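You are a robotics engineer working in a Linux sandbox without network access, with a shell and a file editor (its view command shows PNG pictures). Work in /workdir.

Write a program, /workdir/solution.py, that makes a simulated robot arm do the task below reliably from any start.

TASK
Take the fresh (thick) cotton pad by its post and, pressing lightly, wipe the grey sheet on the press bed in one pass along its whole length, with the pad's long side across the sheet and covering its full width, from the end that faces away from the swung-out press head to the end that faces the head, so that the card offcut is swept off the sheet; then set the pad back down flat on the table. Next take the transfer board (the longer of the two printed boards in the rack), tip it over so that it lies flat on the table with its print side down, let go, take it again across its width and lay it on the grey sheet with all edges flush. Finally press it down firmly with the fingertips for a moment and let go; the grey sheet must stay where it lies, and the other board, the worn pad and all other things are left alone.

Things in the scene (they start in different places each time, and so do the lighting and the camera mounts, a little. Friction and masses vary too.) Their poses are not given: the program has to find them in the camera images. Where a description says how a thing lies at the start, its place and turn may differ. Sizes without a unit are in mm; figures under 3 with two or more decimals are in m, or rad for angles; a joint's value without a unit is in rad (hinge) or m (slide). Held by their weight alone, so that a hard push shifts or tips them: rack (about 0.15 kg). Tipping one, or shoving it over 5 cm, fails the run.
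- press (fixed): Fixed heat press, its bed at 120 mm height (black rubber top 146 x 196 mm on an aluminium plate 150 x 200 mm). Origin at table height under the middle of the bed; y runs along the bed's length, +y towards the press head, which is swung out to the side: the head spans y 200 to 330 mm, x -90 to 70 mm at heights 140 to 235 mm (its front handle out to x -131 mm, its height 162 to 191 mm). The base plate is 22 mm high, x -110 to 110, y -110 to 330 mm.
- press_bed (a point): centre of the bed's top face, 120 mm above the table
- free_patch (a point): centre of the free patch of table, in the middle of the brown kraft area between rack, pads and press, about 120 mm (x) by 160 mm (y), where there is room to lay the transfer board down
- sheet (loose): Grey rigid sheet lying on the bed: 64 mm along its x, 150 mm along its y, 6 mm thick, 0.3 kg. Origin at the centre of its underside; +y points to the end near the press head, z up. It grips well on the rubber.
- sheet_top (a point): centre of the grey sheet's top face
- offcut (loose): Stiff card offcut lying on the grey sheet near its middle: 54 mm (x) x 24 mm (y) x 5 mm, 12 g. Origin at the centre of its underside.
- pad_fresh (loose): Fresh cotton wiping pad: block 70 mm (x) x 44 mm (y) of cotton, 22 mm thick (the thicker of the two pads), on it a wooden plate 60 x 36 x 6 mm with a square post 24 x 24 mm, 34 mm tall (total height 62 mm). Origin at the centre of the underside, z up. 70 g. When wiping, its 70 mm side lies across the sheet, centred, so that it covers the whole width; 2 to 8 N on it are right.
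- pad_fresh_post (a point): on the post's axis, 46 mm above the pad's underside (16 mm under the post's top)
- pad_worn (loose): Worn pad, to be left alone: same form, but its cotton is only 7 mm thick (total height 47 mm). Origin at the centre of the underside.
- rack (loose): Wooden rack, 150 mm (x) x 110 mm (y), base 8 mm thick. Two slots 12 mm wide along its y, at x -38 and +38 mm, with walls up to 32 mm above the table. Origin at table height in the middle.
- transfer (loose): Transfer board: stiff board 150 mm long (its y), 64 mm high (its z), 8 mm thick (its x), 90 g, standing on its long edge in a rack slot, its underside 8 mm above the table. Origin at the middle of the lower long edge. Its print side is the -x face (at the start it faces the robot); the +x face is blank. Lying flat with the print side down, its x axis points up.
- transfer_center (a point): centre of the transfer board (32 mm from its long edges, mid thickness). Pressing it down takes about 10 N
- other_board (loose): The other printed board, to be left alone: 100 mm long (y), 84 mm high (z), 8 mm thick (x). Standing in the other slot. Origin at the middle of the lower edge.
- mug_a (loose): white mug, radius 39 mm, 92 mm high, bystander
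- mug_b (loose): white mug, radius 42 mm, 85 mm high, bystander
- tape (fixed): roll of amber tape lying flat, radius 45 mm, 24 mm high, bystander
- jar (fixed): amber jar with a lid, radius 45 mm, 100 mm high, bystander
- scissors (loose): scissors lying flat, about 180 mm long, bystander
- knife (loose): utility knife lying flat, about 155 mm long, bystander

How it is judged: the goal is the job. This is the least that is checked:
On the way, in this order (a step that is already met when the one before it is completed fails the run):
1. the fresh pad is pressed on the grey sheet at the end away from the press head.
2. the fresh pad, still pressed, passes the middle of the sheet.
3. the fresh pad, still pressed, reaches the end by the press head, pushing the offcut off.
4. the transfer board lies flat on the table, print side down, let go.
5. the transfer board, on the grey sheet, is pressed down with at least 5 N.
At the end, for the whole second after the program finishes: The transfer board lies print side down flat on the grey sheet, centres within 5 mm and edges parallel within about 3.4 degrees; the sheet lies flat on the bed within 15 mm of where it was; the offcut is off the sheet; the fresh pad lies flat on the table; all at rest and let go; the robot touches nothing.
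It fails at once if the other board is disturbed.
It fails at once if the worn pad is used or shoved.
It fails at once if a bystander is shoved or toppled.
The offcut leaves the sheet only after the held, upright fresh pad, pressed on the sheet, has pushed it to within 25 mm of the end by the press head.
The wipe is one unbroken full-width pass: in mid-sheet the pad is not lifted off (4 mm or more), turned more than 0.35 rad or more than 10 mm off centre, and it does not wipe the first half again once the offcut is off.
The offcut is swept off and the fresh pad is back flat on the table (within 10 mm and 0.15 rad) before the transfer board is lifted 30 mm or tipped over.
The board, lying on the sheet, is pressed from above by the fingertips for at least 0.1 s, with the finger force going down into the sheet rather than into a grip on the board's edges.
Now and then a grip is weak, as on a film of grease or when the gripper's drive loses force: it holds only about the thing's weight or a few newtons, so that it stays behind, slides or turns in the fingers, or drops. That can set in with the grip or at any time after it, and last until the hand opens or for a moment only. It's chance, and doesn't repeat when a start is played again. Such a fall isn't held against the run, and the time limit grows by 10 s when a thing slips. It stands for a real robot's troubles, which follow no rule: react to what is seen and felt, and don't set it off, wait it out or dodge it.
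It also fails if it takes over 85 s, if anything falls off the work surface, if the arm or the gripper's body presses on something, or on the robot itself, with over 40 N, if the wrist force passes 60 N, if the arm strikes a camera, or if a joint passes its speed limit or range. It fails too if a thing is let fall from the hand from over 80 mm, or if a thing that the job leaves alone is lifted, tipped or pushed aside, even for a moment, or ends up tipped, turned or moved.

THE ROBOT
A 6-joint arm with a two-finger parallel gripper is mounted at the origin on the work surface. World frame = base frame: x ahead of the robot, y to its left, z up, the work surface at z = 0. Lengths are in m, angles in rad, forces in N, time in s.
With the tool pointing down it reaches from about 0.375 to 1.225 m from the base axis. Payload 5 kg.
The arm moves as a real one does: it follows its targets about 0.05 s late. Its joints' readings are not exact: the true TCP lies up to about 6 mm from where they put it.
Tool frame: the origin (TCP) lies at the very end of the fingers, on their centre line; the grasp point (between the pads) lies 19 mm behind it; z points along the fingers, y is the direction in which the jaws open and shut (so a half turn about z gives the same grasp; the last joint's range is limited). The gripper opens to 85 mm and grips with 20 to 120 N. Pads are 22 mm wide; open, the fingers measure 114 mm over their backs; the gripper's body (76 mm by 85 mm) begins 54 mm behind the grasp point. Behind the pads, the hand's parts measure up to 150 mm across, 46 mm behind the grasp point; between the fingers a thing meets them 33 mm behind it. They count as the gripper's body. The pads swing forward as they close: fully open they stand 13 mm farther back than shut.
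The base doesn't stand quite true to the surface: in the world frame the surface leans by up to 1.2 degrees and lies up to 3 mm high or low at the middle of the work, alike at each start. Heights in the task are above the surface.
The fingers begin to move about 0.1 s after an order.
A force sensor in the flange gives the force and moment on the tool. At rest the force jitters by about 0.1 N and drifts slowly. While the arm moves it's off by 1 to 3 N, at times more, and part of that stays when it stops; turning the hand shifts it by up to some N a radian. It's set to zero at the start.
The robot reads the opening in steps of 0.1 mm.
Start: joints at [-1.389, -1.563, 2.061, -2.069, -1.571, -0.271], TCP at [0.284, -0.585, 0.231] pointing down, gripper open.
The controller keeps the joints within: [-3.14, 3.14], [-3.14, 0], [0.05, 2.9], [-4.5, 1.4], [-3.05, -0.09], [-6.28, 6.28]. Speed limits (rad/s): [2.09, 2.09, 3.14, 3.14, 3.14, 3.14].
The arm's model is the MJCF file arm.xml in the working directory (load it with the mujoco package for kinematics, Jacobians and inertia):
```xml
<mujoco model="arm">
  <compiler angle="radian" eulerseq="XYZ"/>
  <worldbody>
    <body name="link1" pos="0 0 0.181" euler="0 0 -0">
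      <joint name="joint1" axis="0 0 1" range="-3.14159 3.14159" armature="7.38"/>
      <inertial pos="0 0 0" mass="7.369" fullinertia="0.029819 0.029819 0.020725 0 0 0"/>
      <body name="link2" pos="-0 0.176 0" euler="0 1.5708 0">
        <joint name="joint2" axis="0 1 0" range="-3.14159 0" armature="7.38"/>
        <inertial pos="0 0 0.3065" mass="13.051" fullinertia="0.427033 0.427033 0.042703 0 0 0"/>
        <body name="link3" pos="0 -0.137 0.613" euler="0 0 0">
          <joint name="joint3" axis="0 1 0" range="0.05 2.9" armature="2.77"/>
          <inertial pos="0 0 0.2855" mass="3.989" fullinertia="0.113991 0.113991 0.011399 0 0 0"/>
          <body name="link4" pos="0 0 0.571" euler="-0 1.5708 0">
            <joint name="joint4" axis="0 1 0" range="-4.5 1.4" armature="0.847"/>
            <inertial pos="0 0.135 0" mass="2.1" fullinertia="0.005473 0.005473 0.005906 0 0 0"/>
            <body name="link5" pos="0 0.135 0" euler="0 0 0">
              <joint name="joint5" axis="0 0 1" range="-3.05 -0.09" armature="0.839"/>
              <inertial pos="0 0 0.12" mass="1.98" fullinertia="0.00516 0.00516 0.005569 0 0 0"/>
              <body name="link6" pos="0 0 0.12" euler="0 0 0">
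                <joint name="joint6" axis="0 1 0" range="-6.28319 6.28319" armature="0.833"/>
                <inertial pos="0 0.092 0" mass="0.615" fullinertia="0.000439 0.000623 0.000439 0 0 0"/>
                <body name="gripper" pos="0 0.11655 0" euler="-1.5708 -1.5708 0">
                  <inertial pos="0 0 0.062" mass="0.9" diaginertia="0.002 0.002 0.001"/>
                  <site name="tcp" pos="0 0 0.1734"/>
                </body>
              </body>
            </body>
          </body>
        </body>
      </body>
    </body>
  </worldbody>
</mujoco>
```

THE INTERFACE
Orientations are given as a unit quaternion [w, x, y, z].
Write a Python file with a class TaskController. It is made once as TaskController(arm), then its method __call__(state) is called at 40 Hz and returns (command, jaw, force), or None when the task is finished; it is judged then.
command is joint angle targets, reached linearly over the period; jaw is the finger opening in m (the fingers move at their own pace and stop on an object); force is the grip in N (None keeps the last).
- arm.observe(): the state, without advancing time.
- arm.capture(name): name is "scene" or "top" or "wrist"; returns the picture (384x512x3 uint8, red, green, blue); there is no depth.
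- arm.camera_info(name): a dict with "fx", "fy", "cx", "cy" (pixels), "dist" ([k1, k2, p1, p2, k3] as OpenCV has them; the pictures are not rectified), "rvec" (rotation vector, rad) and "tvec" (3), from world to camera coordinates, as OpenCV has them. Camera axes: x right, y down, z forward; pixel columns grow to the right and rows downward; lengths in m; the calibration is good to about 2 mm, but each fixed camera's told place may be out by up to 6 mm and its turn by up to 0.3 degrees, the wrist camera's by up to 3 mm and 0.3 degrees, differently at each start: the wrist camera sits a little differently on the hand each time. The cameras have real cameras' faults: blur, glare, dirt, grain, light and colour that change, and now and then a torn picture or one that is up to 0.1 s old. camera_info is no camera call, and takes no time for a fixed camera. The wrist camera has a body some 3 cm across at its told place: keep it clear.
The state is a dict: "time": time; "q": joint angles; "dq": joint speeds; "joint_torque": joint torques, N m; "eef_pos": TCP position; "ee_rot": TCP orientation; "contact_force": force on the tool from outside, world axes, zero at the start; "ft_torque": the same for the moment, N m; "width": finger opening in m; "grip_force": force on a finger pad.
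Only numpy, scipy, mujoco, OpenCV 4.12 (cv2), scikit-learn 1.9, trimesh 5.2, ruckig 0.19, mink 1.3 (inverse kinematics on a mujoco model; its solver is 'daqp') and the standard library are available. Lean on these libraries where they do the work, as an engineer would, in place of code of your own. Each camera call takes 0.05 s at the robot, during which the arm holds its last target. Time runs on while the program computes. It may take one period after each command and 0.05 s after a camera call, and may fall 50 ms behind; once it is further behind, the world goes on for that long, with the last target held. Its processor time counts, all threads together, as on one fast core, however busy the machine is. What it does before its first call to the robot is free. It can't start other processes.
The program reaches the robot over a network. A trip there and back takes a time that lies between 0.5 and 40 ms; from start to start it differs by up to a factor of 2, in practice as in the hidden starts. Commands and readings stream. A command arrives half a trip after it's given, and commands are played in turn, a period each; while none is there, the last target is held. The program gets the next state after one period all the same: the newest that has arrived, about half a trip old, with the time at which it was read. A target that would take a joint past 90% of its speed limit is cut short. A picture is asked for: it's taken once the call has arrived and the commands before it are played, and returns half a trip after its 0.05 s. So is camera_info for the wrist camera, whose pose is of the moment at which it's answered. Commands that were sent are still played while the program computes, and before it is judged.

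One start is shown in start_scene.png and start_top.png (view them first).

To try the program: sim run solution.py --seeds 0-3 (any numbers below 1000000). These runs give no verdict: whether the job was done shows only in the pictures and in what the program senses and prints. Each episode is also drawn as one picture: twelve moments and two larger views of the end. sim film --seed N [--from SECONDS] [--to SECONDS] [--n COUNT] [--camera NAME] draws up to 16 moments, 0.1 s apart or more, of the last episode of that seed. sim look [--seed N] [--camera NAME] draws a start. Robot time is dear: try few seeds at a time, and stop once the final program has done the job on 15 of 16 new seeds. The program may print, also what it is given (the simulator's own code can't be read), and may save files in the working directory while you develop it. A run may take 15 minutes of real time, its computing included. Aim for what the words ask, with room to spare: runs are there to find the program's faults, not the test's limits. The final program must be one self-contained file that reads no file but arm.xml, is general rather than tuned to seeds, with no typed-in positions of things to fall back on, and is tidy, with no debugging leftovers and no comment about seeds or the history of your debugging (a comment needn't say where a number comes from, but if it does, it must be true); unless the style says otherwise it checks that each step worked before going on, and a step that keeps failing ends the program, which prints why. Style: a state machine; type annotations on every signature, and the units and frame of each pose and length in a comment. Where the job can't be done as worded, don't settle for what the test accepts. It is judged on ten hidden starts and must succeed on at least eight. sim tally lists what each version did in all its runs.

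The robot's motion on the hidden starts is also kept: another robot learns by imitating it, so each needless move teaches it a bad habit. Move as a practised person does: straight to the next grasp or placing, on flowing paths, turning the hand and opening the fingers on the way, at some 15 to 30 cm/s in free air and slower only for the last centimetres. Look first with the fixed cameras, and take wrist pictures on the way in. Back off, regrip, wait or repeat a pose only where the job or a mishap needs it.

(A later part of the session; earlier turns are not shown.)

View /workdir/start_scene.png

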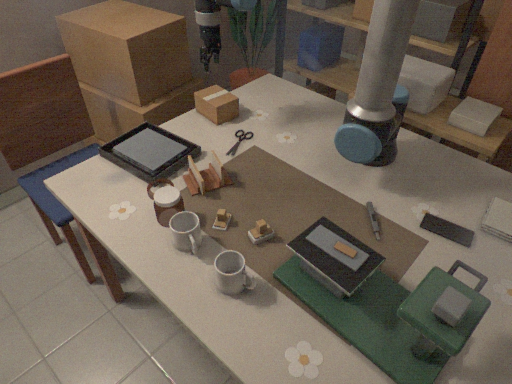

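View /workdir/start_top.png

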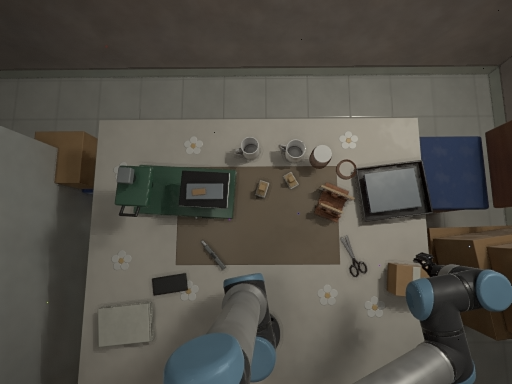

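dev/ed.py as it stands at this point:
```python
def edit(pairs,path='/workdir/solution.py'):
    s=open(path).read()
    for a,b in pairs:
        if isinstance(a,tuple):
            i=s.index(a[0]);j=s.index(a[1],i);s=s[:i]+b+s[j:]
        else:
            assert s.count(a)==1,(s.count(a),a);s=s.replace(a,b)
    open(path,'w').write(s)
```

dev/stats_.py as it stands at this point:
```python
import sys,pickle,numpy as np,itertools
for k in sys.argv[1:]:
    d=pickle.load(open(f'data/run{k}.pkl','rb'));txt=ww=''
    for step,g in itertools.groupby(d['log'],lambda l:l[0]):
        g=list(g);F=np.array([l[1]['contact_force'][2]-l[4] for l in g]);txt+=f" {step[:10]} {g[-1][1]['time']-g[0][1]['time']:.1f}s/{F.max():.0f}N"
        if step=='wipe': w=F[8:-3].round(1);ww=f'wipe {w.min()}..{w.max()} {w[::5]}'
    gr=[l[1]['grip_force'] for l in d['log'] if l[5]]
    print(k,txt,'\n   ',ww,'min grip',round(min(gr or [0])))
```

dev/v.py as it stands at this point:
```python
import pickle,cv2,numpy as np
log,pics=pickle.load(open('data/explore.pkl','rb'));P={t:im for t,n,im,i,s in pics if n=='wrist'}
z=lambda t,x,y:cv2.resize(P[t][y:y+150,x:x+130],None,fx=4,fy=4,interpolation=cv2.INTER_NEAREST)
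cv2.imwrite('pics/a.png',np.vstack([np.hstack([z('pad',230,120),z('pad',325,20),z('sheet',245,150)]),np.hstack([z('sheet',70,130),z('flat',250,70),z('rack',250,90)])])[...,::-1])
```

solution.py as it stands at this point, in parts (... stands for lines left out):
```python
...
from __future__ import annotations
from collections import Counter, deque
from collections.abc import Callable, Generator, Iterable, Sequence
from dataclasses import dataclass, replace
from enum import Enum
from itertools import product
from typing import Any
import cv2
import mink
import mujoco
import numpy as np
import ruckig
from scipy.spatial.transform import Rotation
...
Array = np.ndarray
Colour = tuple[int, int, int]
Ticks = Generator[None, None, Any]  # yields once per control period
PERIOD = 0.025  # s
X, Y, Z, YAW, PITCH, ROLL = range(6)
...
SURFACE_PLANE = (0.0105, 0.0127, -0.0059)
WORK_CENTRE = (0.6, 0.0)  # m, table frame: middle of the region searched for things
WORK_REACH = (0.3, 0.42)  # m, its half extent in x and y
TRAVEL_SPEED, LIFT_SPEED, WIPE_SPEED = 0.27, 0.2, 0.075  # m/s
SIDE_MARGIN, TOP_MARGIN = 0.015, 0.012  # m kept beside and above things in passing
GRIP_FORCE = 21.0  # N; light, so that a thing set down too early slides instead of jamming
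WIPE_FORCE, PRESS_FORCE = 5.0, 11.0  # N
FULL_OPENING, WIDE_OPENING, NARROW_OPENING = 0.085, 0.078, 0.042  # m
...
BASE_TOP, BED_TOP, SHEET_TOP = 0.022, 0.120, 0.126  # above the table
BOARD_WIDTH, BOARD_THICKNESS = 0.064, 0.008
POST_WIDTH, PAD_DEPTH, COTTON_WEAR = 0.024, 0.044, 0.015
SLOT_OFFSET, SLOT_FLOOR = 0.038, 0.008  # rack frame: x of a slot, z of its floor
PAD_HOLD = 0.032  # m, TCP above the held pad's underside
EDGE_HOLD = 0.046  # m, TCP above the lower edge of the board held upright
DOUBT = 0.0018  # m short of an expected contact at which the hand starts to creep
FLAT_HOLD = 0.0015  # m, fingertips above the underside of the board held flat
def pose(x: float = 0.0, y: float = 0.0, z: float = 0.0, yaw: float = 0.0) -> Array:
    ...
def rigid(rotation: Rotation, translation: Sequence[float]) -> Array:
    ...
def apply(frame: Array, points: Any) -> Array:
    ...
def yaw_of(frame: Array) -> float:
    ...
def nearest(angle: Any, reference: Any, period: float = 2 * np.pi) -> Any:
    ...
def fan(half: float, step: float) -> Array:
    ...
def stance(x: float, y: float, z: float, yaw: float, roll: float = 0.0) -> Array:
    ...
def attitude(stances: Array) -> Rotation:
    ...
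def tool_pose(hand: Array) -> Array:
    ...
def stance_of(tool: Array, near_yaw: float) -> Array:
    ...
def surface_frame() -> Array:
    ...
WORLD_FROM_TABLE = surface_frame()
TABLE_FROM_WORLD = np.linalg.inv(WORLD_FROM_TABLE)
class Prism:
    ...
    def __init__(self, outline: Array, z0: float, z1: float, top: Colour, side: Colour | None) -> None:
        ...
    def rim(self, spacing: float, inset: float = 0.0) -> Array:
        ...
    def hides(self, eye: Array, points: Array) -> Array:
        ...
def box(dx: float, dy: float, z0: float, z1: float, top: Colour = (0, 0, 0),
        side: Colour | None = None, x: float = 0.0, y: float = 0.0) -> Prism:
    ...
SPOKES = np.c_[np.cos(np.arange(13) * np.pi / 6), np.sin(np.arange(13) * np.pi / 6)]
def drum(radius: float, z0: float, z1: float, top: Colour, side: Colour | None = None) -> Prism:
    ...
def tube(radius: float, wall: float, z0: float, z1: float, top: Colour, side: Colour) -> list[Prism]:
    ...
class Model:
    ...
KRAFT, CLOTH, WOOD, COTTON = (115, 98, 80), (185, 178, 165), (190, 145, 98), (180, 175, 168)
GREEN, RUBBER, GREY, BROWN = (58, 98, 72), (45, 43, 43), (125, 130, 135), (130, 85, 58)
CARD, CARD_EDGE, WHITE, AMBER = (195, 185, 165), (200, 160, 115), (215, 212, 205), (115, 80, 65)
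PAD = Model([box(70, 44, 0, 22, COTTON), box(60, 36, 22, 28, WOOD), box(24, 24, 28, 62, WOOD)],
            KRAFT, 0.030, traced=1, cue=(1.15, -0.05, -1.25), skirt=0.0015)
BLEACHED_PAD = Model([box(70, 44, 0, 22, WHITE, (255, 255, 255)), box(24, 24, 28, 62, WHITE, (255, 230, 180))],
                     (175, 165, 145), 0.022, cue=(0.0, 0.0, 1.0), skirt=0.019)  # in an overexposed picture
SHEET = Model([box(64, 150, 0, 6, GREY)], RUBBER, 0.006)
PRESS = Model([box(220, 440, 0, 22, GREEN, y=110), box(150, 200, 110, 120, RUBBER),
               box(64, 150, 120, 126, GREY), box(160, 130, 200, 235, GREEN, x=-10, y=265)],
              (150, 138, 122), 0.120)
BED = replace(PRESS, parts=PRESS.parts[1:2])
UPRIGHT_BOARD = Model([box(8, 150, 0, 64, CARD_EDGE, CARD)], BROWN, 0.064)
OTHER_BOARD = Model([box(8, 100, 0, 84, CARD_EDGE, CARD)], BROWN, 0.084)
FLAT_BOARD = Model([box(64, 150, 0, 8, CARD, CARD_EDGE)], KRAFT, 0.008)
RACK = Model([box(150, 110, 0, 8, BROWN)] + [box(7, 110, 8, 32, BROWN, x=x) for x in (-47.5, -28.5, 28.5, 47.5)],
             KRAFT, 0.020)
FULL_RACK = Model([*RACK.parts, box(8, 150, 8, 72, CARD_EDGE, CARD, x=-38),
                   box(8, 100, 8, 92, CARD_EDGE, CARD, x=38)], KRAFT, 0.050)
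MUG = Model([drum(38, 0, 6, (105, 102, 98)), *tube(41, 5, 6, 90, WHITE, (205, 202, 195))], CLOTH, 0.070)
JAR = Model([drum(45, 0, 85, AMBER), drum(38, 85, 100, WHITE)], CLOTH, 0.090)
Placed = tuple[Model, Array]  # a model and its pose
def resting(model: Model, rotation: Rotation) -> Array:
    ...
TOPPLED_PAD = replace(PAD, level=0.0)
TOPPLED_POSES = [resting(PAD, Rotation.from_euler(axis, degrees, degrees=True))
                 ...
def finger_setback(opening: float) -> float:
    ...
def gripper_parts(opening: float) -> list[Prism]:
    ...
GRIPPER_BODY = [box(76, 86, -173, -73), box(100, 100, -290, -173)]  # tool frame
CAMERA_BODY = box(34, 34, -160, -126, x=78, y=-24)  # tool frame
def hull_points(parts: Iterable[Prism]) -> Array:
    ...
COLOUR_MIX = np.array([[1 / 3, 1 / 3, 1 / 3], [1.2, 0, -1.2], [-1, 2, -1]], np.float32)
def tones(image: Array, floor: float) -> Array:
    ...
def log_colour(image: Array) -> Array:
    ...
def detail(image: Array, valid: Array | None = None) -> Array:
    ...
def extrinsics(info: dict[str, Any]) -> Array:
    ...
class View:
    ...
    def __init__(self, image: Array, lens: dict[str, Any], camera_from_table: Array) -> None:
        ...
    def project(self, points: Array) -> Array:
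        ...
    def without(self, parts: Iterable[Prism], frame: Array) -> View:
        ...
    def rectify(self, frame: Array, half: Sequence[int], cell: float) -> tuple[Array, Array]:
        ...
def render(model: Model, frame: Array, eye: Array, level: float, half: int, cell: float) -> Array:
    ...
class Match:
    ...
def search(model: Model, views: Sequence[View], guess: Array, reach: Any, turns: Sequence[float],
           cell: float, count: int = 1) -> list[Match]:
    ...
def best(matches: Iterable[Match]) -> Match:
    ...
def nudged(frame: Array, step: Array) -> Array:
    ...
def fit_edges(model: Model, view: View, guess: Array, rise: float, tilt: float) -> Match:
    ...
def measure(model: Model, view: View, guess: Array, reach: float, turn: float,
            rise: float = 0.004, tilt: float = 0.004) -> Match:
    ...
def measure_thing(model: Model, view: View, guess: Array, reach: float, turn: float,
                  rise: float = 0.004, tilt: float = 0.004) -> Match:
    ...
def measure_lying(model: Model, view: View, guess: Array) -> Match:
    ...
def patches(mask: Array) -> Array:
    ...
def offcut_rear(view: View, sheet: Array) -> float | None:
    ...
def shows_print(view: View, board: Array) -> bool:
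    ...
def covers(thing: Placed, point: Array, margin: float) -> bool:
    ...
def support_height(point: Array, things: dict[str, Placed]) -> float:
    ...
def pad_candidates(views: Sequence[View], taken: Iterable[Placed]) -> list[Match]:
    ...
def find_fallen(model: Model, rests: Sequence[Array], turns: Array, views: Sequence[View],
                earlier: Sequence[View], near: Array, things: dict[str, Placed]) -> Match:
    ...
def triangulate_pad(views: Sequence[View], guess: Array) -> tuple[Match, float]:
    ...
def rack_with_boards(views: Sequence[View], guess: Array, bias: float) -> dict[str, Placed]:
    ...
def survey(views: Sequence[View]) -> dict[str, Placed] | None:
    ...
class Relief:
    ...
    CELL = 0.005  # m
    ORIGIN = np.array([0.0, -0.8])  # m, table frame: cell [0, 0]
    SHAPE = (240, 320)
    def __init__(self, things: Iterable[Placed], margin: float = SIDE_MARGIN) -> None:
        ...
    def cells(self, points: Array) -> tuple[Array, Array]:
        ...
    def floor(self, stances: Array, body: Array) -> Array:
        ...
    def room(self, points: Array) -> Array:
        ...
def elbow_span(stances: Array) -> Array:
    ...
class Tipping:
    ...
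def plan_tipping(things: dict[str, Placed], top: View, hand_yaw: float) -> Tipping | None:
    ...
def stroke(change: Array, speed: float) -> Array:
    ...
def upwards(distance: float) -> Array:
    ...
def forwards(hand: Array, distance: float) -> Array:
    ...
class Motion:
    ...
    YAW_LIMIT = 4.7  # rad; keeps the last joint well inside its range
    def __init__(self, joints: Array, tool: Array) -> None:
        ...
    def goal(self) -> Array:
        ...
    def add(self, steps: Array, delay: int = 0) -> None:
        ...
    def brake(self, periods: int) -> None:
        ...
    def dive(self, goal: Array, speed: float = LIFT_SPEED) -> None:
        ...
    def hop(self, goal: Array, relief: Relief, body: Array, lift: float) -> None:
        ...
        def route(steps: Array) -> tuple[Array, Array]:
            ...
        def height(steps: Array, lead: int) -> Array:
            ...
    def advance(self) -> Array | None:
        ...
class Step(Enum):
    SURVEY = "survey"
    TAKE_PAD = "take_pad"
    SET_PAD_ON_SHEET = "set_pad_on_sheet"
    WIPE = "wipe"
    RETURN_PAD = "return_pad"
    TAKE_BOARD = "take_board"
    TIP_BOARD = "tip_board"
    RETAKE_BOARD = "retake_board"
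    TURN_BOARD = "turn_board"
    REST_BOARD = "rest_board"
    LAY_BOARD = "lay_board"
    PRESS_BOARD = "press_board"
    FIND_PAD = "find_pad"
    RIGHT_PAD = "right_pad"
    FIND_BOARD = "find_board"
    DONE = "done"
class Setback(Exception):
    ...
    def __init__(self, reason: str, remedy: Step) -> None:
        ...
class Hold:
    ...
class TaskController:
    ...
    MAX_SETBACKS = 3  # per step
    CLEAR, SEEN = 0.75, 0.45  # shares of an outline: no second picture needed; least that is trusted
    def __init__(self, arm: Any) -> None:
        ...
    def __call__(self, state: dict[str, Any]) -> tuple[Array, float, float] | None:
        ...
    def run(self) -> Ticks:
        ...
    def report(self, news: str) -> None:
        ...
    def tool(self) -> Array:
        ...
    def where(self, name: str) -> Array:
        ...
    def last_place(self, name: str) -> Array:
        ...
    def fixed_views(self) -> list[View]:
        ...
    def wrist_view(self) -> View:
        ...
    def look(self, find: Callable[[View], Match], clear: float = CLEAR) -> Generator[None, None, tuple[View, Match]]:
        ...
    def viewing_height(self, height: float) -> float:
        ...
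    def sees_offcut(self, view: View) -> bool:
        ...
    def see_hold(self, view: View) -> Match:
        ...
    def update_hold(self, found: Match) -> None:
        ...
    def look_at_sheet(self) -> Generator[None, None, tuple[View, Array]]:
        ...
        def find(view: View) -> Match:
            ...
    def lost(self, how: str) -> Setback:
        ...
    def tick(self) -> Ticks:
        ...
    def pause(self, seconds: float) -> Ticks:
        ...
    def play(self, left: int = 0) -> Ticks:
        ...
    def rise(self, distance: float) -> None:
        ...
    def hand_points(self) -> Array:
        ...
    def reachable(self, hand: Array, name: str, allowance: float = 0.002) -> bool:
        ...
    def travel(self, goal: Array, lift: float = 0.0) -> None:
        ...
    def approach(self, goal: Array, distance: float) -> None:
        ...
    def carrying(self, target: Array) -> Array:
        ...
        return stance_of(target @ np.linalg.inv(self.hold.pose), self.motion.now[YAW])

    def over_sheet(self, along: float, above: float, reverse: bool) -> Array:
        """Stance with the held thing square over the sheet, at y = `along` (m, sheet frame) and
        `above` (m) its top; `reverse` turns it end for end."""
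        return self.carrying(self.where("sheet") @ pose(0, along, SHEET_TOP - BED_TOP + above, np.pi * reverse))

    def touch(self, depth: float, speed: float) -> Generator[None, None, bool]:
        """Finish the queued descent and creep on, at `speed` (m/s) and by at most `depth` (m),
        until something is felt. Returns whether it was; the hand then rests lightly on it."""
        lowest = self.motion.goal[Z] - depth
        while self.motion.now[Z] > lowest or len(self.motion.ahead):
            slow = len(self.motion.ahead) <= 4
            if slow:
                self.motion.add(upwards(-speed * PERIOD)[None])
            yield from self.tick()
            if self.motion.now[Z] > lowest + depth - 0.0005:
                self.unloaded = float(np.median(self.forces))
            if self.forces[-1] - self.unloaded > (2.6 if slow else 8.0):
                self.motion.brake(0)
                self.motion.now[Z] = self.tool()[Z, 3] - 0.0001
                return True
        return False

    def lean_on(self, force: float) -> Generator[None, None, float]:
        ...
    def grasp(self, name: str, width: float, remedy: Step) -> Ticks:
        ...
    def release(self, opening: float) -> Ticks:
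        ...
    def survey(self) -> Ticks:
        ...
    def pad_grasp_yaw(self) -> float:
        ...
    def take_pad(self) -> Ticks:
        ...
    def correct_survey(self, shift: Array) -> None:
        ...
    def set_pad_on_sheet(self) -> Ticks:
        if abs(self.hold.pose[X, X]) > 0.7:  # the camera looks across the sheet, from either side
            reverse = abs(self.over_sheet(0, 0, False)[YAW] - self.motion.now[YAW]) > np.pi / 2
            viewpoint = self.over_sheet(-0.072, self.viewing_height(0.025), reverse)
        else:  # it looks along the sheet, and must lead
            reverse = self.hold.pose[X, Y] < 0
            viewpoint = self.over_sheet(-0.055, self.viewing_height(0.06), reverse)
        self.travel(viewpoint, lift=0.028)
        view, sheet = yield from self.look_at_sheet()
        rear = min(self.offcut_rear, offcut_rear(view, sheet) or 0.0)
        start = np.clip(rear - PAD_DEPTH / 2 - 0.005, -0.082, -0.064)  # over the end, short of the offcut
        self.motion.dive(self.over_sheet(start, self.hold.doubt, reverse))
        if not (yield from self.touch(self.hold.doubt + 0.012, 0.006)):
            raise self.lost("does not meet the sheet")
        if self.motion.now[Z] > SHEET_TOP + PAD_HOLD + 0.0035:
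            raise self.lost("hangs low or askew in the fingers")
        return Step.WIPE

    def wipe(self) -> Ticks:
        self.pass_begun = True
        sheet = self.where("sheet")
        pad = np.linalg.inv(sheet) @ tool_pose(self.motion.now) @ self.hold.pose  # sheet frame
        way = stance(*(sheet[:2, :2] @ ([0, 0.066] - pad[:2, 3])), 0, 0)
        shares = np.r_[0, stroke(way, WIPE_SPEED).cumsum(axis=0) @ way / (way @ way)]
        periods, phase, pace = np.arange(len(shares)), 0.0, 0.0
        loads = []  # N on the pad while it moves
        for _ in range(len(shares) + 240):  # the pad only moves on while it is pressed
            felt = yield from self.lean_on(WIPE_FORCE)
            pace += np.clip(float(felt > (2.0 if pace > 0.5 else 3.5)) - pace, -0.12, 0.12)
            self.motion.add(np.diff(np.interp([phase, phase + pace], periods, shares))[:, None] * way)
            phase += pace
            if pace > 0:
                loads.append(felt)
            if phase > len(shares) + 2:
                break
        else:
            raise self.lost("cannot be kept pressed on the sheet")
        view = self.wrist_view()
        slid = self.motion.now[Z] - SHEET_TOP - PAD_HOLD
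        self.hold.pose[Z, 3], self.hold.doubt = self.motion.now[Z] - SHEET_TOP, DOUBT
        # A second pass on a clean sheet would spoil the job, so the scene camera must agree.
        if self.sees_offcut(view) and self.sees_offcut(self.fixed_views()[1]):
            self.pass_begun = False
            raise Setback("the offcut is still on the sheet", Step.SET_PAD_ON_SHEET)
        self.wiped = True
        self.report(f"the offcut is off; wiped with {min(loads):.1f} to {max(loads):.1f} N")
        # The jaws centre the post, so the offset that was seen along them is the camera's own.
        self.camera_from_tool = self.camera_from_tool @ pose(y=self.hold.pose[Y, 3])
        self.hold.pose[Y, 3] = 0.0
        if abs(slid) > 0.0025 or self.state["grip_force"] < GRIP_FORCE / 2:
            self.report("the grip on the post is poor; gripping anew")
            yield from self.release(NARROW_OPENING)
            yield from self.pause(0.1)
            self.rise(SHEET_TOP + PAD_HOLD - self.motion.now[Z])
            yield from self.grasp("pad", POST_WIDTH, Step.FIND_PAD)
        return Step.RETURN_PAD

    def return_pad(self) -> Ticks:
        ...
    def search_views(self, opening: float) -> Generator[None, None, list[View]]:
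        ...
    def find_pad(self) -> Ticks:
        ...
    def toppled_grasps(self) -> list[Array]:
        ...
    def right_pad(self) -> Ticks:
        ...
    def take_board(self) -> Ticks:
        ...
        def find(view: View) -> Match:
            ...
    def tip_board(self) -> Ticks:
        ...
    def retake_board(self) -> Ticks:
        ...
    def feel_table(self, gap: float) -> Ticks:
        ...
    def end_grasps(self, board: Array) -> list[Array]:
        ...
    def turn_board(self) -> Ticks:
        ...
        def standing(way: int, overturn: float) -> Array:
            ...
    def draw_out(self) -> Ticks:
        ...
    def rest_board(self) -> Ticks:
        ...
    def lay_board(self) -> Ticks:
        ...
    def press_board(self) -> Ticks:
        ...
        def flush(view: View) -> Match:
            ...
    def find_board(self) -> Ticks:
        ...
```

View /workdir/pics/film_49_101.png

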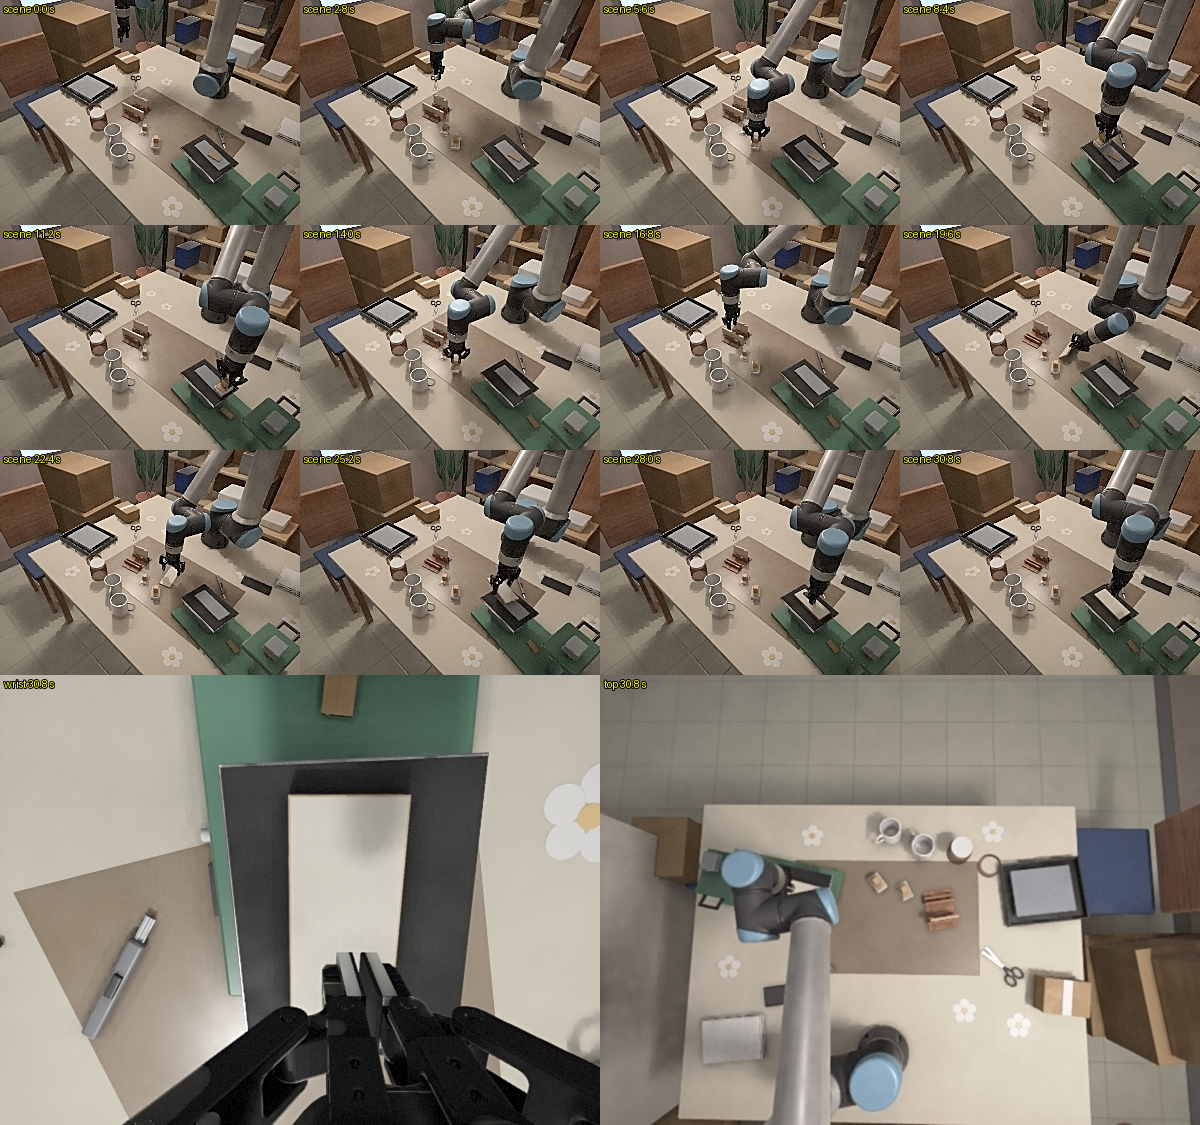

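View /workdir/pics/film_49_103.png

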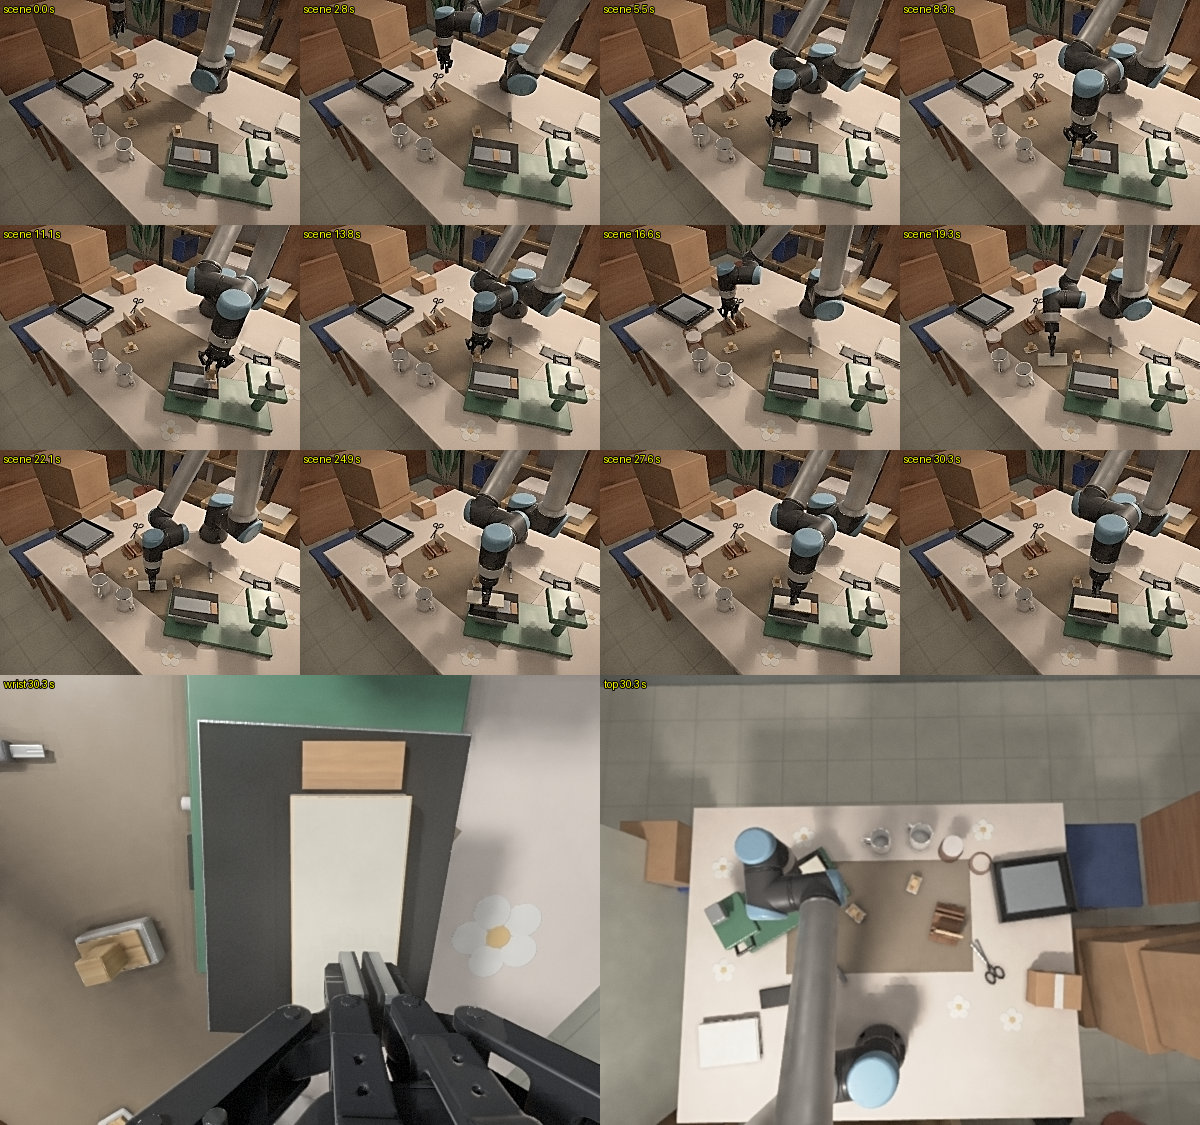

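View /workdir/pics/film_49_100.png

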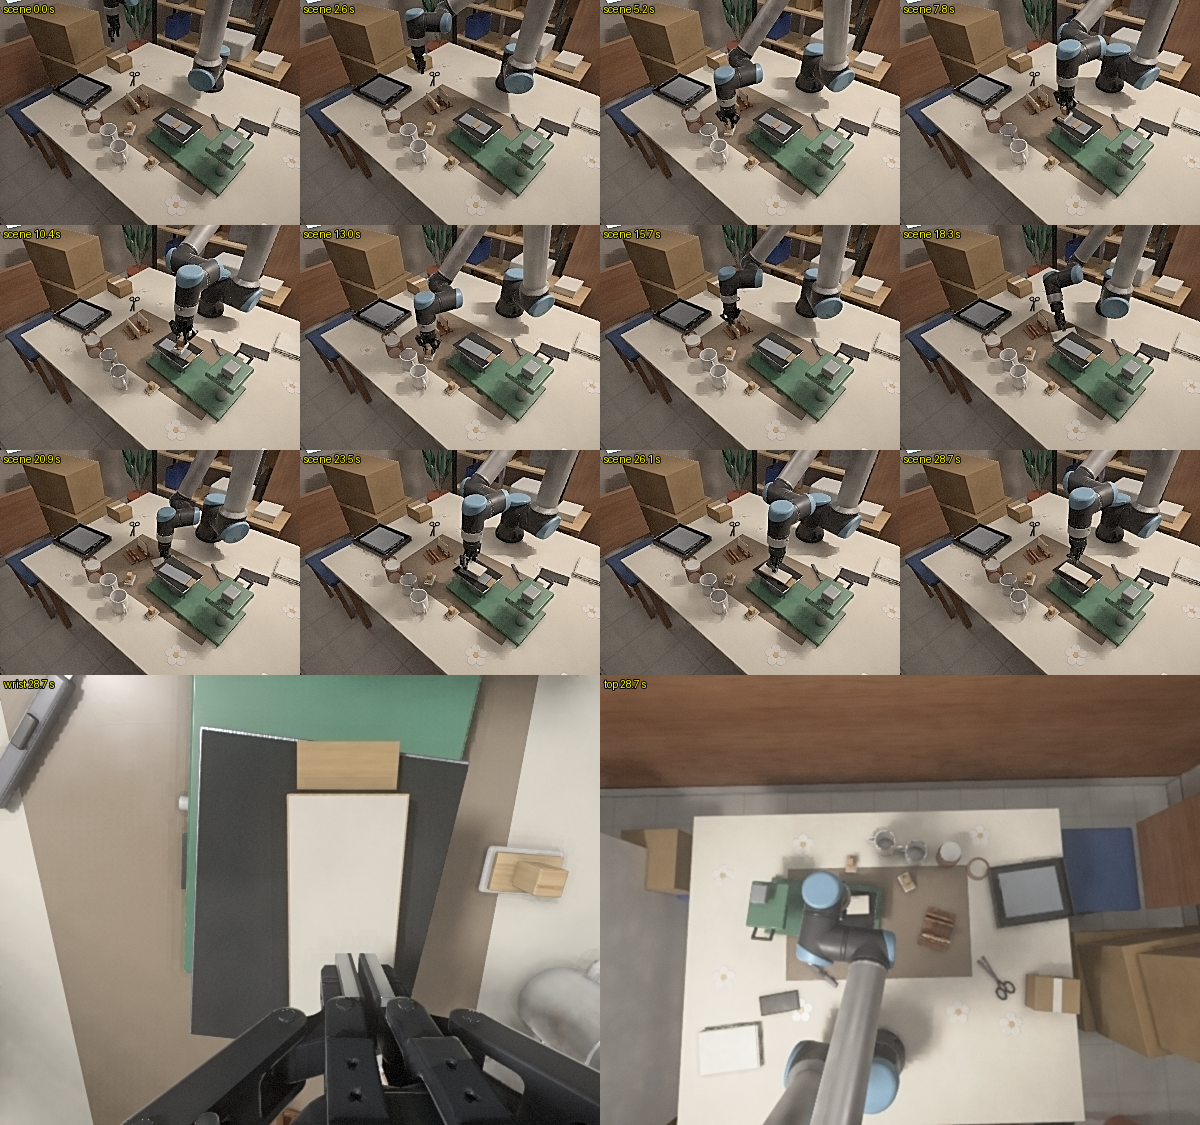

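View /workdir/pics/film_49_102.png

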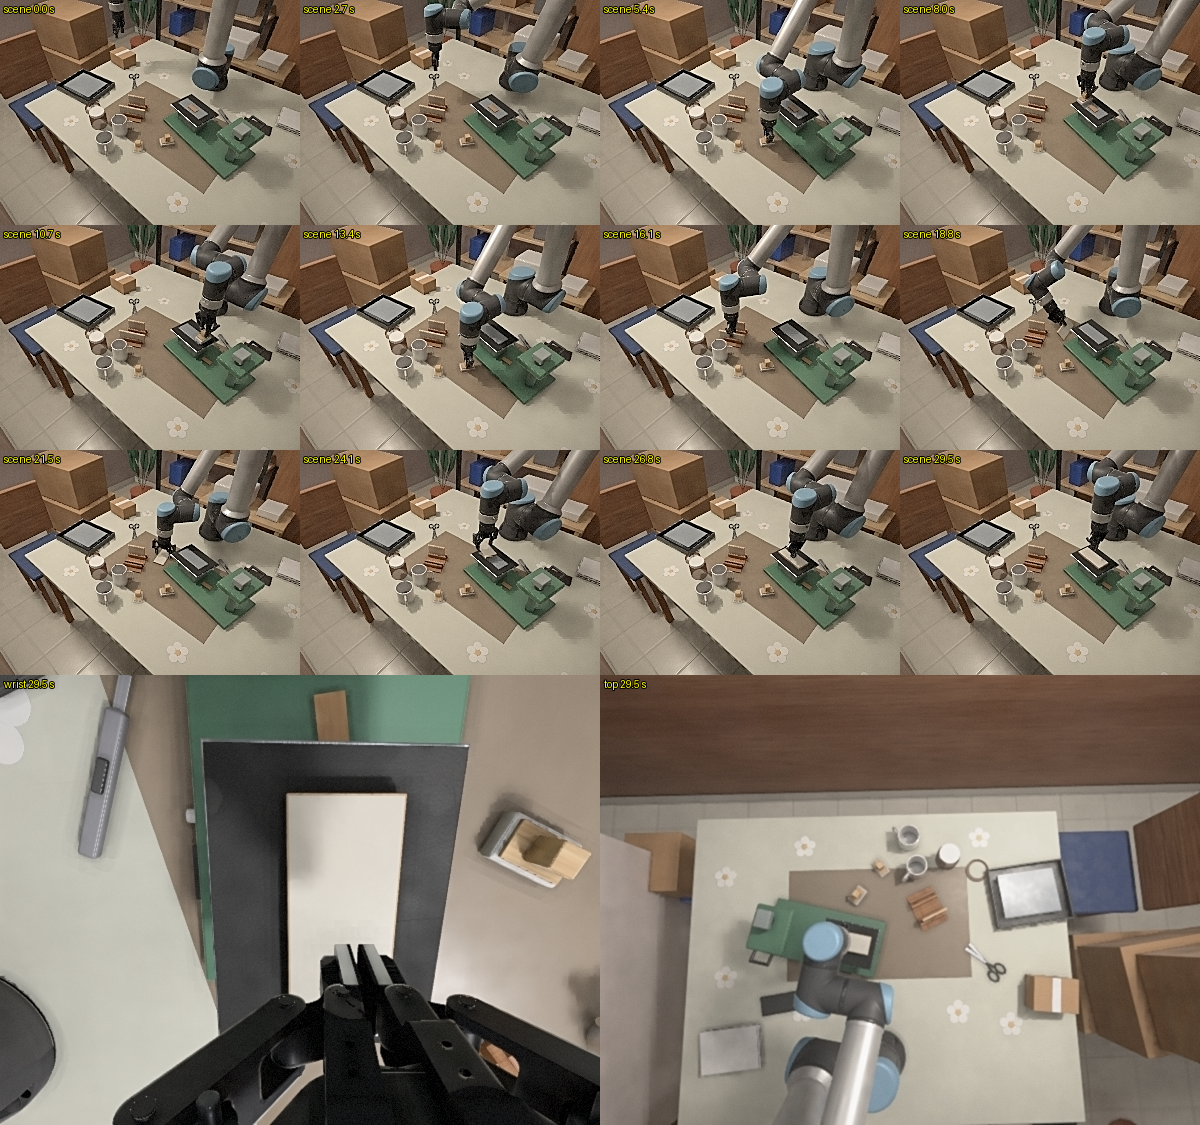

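```bash
cd /workdir && ls data | grep run | sort -V | tr '\n' ' '; python - <<'E'
import pickle,numpy as np,cv2,glob,re
ims=[]
for k in range(0,24):
    try:d=pickle.load(open(f'data/run{k}.pkl','rb'))
    except Exception as e: continue
    p=[x for x in d['pics'] if x[2]=='wrist']
    if not p: continue
    im=cv2.resize(p[-1][3][...,::-1],(256,192)).copy();cv2.putText(im,f'{k} {p[-1][0]}',(3,15),0,.5,(0,255,255),1);ims.append(im)
while len(ims)%6: ims.append(ims[0]*0)
cv2.imwrite('pics/a.png',np.vstack([np.hstack(ims[i:i+6]) for i in range(0,len(ims),6)]))
for k in range(16,24):
    d=pickle.load(open(f'data/run{k}.pkl','rb'))
    L=[l for l in d['log'] if l[0]=='wipe']
    print(k,' '.join(f"{l[1]['contact_force'][2]-l[4]:.1f}" for l in L[::2]))
E
```

View /workdir/pics/a.png

```text
run0.pkl run1.pkl run2.pkl run3.pkl run4.pkl run5.pkl run6.pkl run7.pkl run8.pkl run9.pkl run10.pkl run11.pkl run12.pkl run13.pkl run14.pkl run15.pkl run16.pkl run17.pkl run18.pkl run19.pkl run20.pkl run21.pkl run22.pkl run23.pkl 16 2.9 6.2 2.7 2.3 2.9 4.1 4.8 4.6 4.1 4.0 3.8 4.1 3.6 4.1 3.5 5.0 4.5 4.3 4.4 4.9 5.0 5.9 5.1 4.7 5.1 5.1 5.2 4.9 5.5 5.2 5.5 5.6 5.3 4.5 4.8 5.2 5.9 4.9 4.6 5.0 5.1 5.6 5.6 5.6 5.2 5.4 4.8
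17 2.9 5.3 1.5 1.7 3.5 3.9 4.4 4.3 3.9 4.1 4.5 3.5 3.3 3.5 3.2 4.1 4.2 4.8 4.8 4.4 5.1 5.4 4.5 4.7 4.6 5.0 4.2 4.7 5.1 4.4 4.6 4.2 4.3 4.8 3.8 4.5 5.1 5.1 4.9 5.6 5.6 6.1 5.4 5.4 4.1 4.2 5.1
18 3.6 4.2 3.7 3.1 3.3 3.6 3.9 3.9 3.6 3.8 4.4 4.0 3.7 4.1 4.3 4.8 5.1 4.9 4.5 4.8 4.3 4.9 4.8 4.9 5.1 4.6 5.3 5.4 5.1 4.7 5.1 5.2 4.9 4.4 5.0 4.7 5.1 4.3 4.3 5.1 4.6 5.2 5.0 5.3 4.7 5.1 5.2
19 2.7 5.9 1.6 1.4 3.1 4.4 4.4 4.4 4.0 3.7 4.4 3.9 3.7 4.3 4.1 4.6 4.4 4.5 4.2 4.4 4.5 4.4 4.7 5.3 4.9 4.7 4.5 5.4 5.4 5.7 4.9 4.7 5.0 4.5 4.5 4.4 5.0 5.3 4.8 4.3 4.8 4.2 4.8 4.6 4.8 4.8 5.0
20 4.8 7.4 1.6 1.6 2.8 3.9 4.0 4.1 3.9 4.1 3.8 4.3 4.1 4.0 4.5 3.5 4.4 4.3 4.7 5.0 4.4 4.7 5.3 5.0 5.6 5.4 4.4 5.1 5.0 4.8 5.7 5.6 5.3 4.8 4.5 4.8 5.0 5.4 5.5 5.0 4.9 5.4 5.3 5.4 4.3 4.5 4.9
21 2.9 5.6 1.3 1.4 3.4 4.1 4.5 4.7 3.8 4.0 4.4 4.3 4.3 3.9 4.2 4.2 4.4 4.8 4.7 4.7 4.3 4.5 4.7 4.6 4.9 4.9 4.7 4.9 4.7 5.2 5.3 5.5 5.0 4.6 4.6 4.2 4.6 4.7 5.1 5.4 4.7 4.6 4.7 3.8 4.1 4.9 5.2
22 5.4 7.8 1.6 1.4 2.3 3.3 3.6 4.3 4.1 3.6 3.9 4.1 4.1 3.7 3.4 4.1 5.0 4.2 5.1 4.8 4.9 4.9 4.5 4.8 4.6 4.8 5.0 4.7 4.9 5.9 5.5 5.2 5.9 4.5 4.5 5.2 5.2 5.7 5.6 5.4 4.9 4.3 4.5 4.8 4.9 5.5 5.1
23 2.9 6.1 2.7 2.2 2.8 4.4 4.6 4.8 4.2 3.8 4.2 3.7 4.1 3.7 4.2 3.6 5.2 4.5 4.4 4.5 4.9 5.0 5.9 5.1 4.7 5.1 5.1 5.2 4.9 5.5 5.2 5.5 5.7 5.3 4.5 4.8 5.2 5.9 4.9 4.6 5.0 5.1 5.6 5.6 5.6 5.0 5.4
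```

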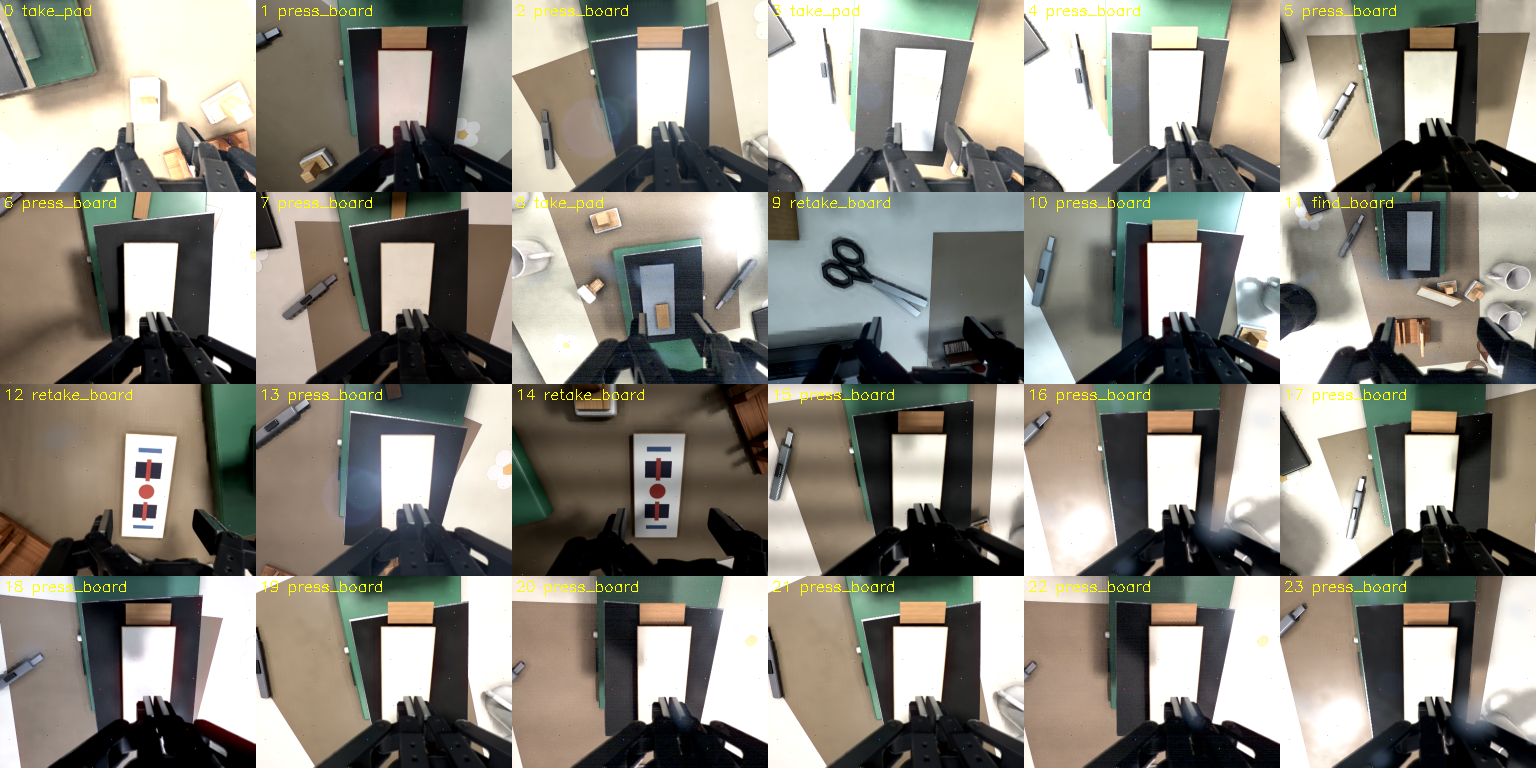

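```bash
cd /workdir && python - <<'E'
import pickle,numpy as np,sys
sys.path.insert(0,'.')
import solution as S
for k in (17,20,22,23,18):
    d=pickle.load(open(f'data/run{k}.pkl','rb'));L=d['log']
    i=next(i for i,l in enumerate(L) if l[0]=='wipe')
    z0=L[i+30][2][2]
    print('run',k)
    R=L[i-8:i+22]
    print(' F  ',' '.join(f"{l[1]['contact_force'][2]-L[i][4]:5.1f}" for l in R))
    print(' cmd',' '.join(f"{1e3*(l[2][2]-z0):5.2f}" for l in R))
    print(' act',' '.join(f"{1e3*(S.apply(S.TABLE_FROM_WORLD,l[1]['eef_pos'])[2]-z0):5.2f}" for l in R))
    print(' xy ',' '.join(f"{1e3*np.linalg.norm(l[2][:2]-L[i][2][:2]):5.1f}" for l in R))
E
```

```text
run 17
 F    -0.8  -0.5  -0.1  -0.0  -0.1  -0.2   0.3   2.0   2.9   3.9   5.3   4.6   1.5   1.9   1.7   2.1   3.5   3.6   3.9   3.9   4.4   4.4   4.3   4.2   3.9   4.1   4.1   4.5   4.5   4.0
 cmd  1.37  1.09  0.92  0.77  0.62  0.47  0.32  0.17  0.36  0.35  0.35  0.35  0.32  0.29  0.26  0.24  0.22  0.21  0.20  0.19  0.19  0.18  0.18  0.17  0.16  0.15  0.14  0.14  0.13  0.12
 act  5.45  3.77  2.50  1.67  1.10  0.78  0.62  0.53  0.48  0.43  0.39  0.42  0.47  0.47  0.46  0.46  0.45  0.43  0.44  0.42  0.41  0.42  0.42  0.41  0.42  0.41  0.41  0.40  0.40  0.40
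 xy    0.0   0.0   0.0   0.0   0.0   0.0   0.0   0.0   0.0   0.0   0.0   0.0   0.0   0.0   0.0   0.0   0.0   0.0   0.0   0.1   0.1   0.2   0.4   0.9   1.6   2.8   4.3   6.1   7.9   9.8
run 20
 F     0.6   0.4   0.3   0.6   0.1   0.1   0.2   0.0   4.8   5.5   7.4   6.9   1.6   1.0   1.6   1.6   2.8   3.1   3.9   4.1   4.0   4.1   4.1   4.1   3.9   3.8   4.1   4.2   3.8   4.0
 cmd  0.98  0.83  0.68  0.53  0.38  0.23  0.08 -0.07  0.29  0.30  0.32  0.33  0.30  0.27  0.24  0.21  0.19  0.17  0.16  0.16  0.15  0.14  0.13  0.12  0.11  0.10  0.10  0.09  0.08  0.07
 act  1.58  1.43  1.28  1.13  0.98  0.83  0.68  0.53  0.39  0.36  0.33  0.35  0.43  0.44  0.44  0.44  0.43  0.42  0.41  0.40  0.39  0.39  0.39  0.40  0.39  0.39  0.38  0.38  0.38  0.37
 xy    0.0   0.0   0.0   0.0   0.0   0.0   0.0   0.0   0.0   0.0   0.0   0.0   0.0   0.1   0.1   0.1   0.1   0.1   0.1   0.2   0.2   0.4   0.6   1.0   1.6   2.6   4.1   5.8   7.6   9.5
run 22
 F     0.6   0.9   0.6   0.4   0.3   0.3   0.4   0.4   5.4   6.2   7.8   7.2   1.6   1.2   1.4   1.6   2.3   2.9   3.3   3.6   3.6   4.0   4.3   4.3   4.1   3.9   3.6   3.4   3.9   3.8
 cmd  0.99  0.84  0.69  0.54  0.39  0.24  0.09 -0.06  0.32  0.33  0.36  0.37  0.34  0.31  0.28  0.25  0.23  0.21  0.19  0.18  0.17  0.16  0.15  0.15  0.14  0.13  0.12  0.10  0.09  0.08
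 act  1.60  1.44  1.29  1.14  0.99  0.85  0.69  0.55  0.42  0.38  0.35  0.38  0.46  0.47  0.47  0.47  0.46  0.45  0.43  0.43  0.42  0.41  0.41  0.42  0.41  0.40  0.41  0.41  0.41  0.40
 xy    0.0   0.0   0.0   0.0   0.0   0.0   0.0   0.0   0.0   0.0   0.0   0.0   0.0   0.1   0.1   0.1   0.1   0.1   0.1   0.1   0.2   0.2   0.4   0.6   1.0   1.6   2.6   4.1   5.8   7.6
run 23
 F    -0.9  -1.2  -0.9  -1.0  -0.4  -0.0   0.6   0.6   2.9   4.6   6.1   6.3   2.7   2.1   2.2   2.0   2.8   3.5   4.4   4.5   4.6   4.8   4.8   4.6   4.2   4.1   3.8   4.1   4.2   4.0
 cmd  1.30  1.03  0.86  0.71  0.56  0.41  0.26  0.11  0.27  0.26  0.27  0.29  0.26  0.24  0.21  0.19  0.17  0.15  0.15  0.14  0.14  0.14  0.13  0.13  0.12  0.12  0.10  0.10  0.09  0.08
 act  6.04  4.28  2.85  1.82  1.14  0.76  0.56  0.45  0.39  0.35  0.33  0.33  0.37  0.37  0.37  0.38  0.37  0.36  0.35  0.35  0.34  0.35  0.35  0.35  0.35  0.34  0.34  0.34  0.34  0.34
 xy    0.0   0.0   0.0   0.0   0.0   0.0   0.0   0.0   0.0   0.0   0.0   0.0   0.0   0.0   0.0   0.0   0.0   0.0   0.0   0.0   0.1   0.1   0.2   0.4   0.9   1.6   2.8   4.3   6.1   7.9
run 18
 F    -0.4  -0.3   0.2  -1.1  -0.8  -0.7  -0.4  -0.3   3.6   2.8   4.2   4.2   3.7   3.3   3.1   2.9   3.3   3.6   3.6   3.5   3.9   4.1   3.9   3.9   3.6   3.4   3.8   4.3   4.4   4.3
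 cmd  2.50  1.68  1.19  0.91  0.74  0.59  0.44  0.29  0.29  0.27  0.27  0.26  0.25  0.24  0.22  0.20  0.19  0.18  0.16  0.15  0.14  0.13  0.13  0.12  0.10  0.09  0.08  0.08  0.07  0.07
 act  9.63  7.33  5.27  3.59  2.30  1.41  0.85  0.55  0.41  0.39  0.37  0.37  0.38  0.39  0.38  0.39  0.39  0.38  0.38  0.39  0.38  0.37  0.37  0.36  0.37  0.37  0.37  0.36  0.37  0.37
 xy    0.0   0.0   0.0   0.0   0.0   0.0   0.0   0.0   0.0   0.0   0.0   0.0   0.0   0.0   0.0   0.0   0.0   0.0   0.1   0.1   0.1   0.3   0.5   1.0   1.8   3.0   4.5   6.3   8.1  10.0
```

```bash
cd /workdir/dev && python - <<'E'
from ed import edit
edit([
('''    def touch(self, depth: float, speed: float) -> Generator[None, None, bool]:
        """Finish the queued descent and creep on, at `speed` (m/s) and by at most `depth` (m),
        until something is felt. Returns whether it was; the hand then rests lightly on it."""''',
'''    def touch(self, depth: float, speed: float, bite: float = 0.0001) -> Generator[None, None, bool]:
        """Finish the queued descent and creep on, at `speed` (m/s) and by at most `depth` (m), until
        something is felt. Returns whether it was; the hand then rests on it, aiming `bite` (m) lower."""'''),
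("self.tool()[Z, 3] - 0.0001","self.tool()[Z, 3] - bite"),
("self.touch(self.hold.doubt + 0.012, 0.006)","self.touch(self.hold.doubt + 0.012, 0.0045, bite=0.0002)"),
("""        loads = []  # N on the pad while it moves
""","""        loads = []  # N on the pad
"""),
("""            if pace > 0:
                loads.append(felt)
""",""),
("""            felt = yield from self.lean_on(WIPE_FORCE)
""","""            felt = yield from self.lean_on(WIPE_FORCE)
            loads.append(felt)
"""),
])
E
cd ..; awk 'length>120' solution.py; sim run solution.py --seeds 104-107; sim tally | tail -1
```

```text
seed 104: ran (30.76 s, 0.96 s of it while the program computed)
  peaks (forces smoothed over 0.04 s; joint_speed as a share of its limit): {'wrist_N': 19.37, 'joint_speed': 0.58}
  printed:
    11.0 s, wipe: the offcut is off; wiped with 2.3 to 6.5 N
    29.3 s, press_board: the board is seen 1.1 mm and 0.1 degrees from flush
    29.3 s, done: the job is finished
seed 105: ran (33.4 s, 0.95 s of it while the program computed)
  peaks (forces smoothed over 0.04 s; joint_speed as a share of its limit): {'wrist_N': 10.99, 'joint_speed': 0.59}
  printed:
    11.9 s, wipe: the offcut is off; wiped with 0.3 to 7.5 N
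    11.9 s, wipe: the grip on the post is poor; gripping anew
    32.0 s, press_board: the board is seen 0.8 mm and 0.0 degrees from flush
    32.0 s, done: the job is finished
seed 106: ran (33.11 s, 0.91 s of it while the program computed)
  peaks (forces smoothed over 0.04 s; joint_speed as a share of its limit): {'wrist_N': 12.42, 'joint_speed': 0.78}
  printed:
    13.2 s, wipe: the offcut is off; wiped with 1.3 to 5.9 N
    13.2 s, wipe: the grip on the post is poor; gripping anew
    31.7 s, press_board: the board is seen 0.7 mm and 0.0 degrees from flush
    31.7 s, done: the job is finished
seed 107: ran (33.95 s, 0.95 s of it while the program computed)
  peaks (forces smoothed over 0.04 s; joint_speed as a share of its limit): {'wrist_N': 10.65, 'joint_speed': 0.63}
  printed:
    5.6 s, set_pad_on_sheet: the pad slipped from the fingers
    13.6 s, wipe: the offcut is off; wiped with 2.5 to 6.2 N
    32.5 s, press_board: the board is seen 0.5 mm and 0.0 degrees from flush
    32.5 s, done: the job is finished
seed 104 drawn, picture: /workdir/pics/film_53_104.png
seed 105 drawn, picture: /workdir/pics/film_53_105.png
seed 106 drawn, picture: /workdir/pics/film_53_106.png
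seed 107 drawn, picture: /workdir/pics/film_53_107.png
4 run
version 18, solution.py as it stands: 4 runs, on seeds 104-107; peak wrist force 19 N, highest fall 52 mm, largest shift of a thing to be left alone 0 mm
```

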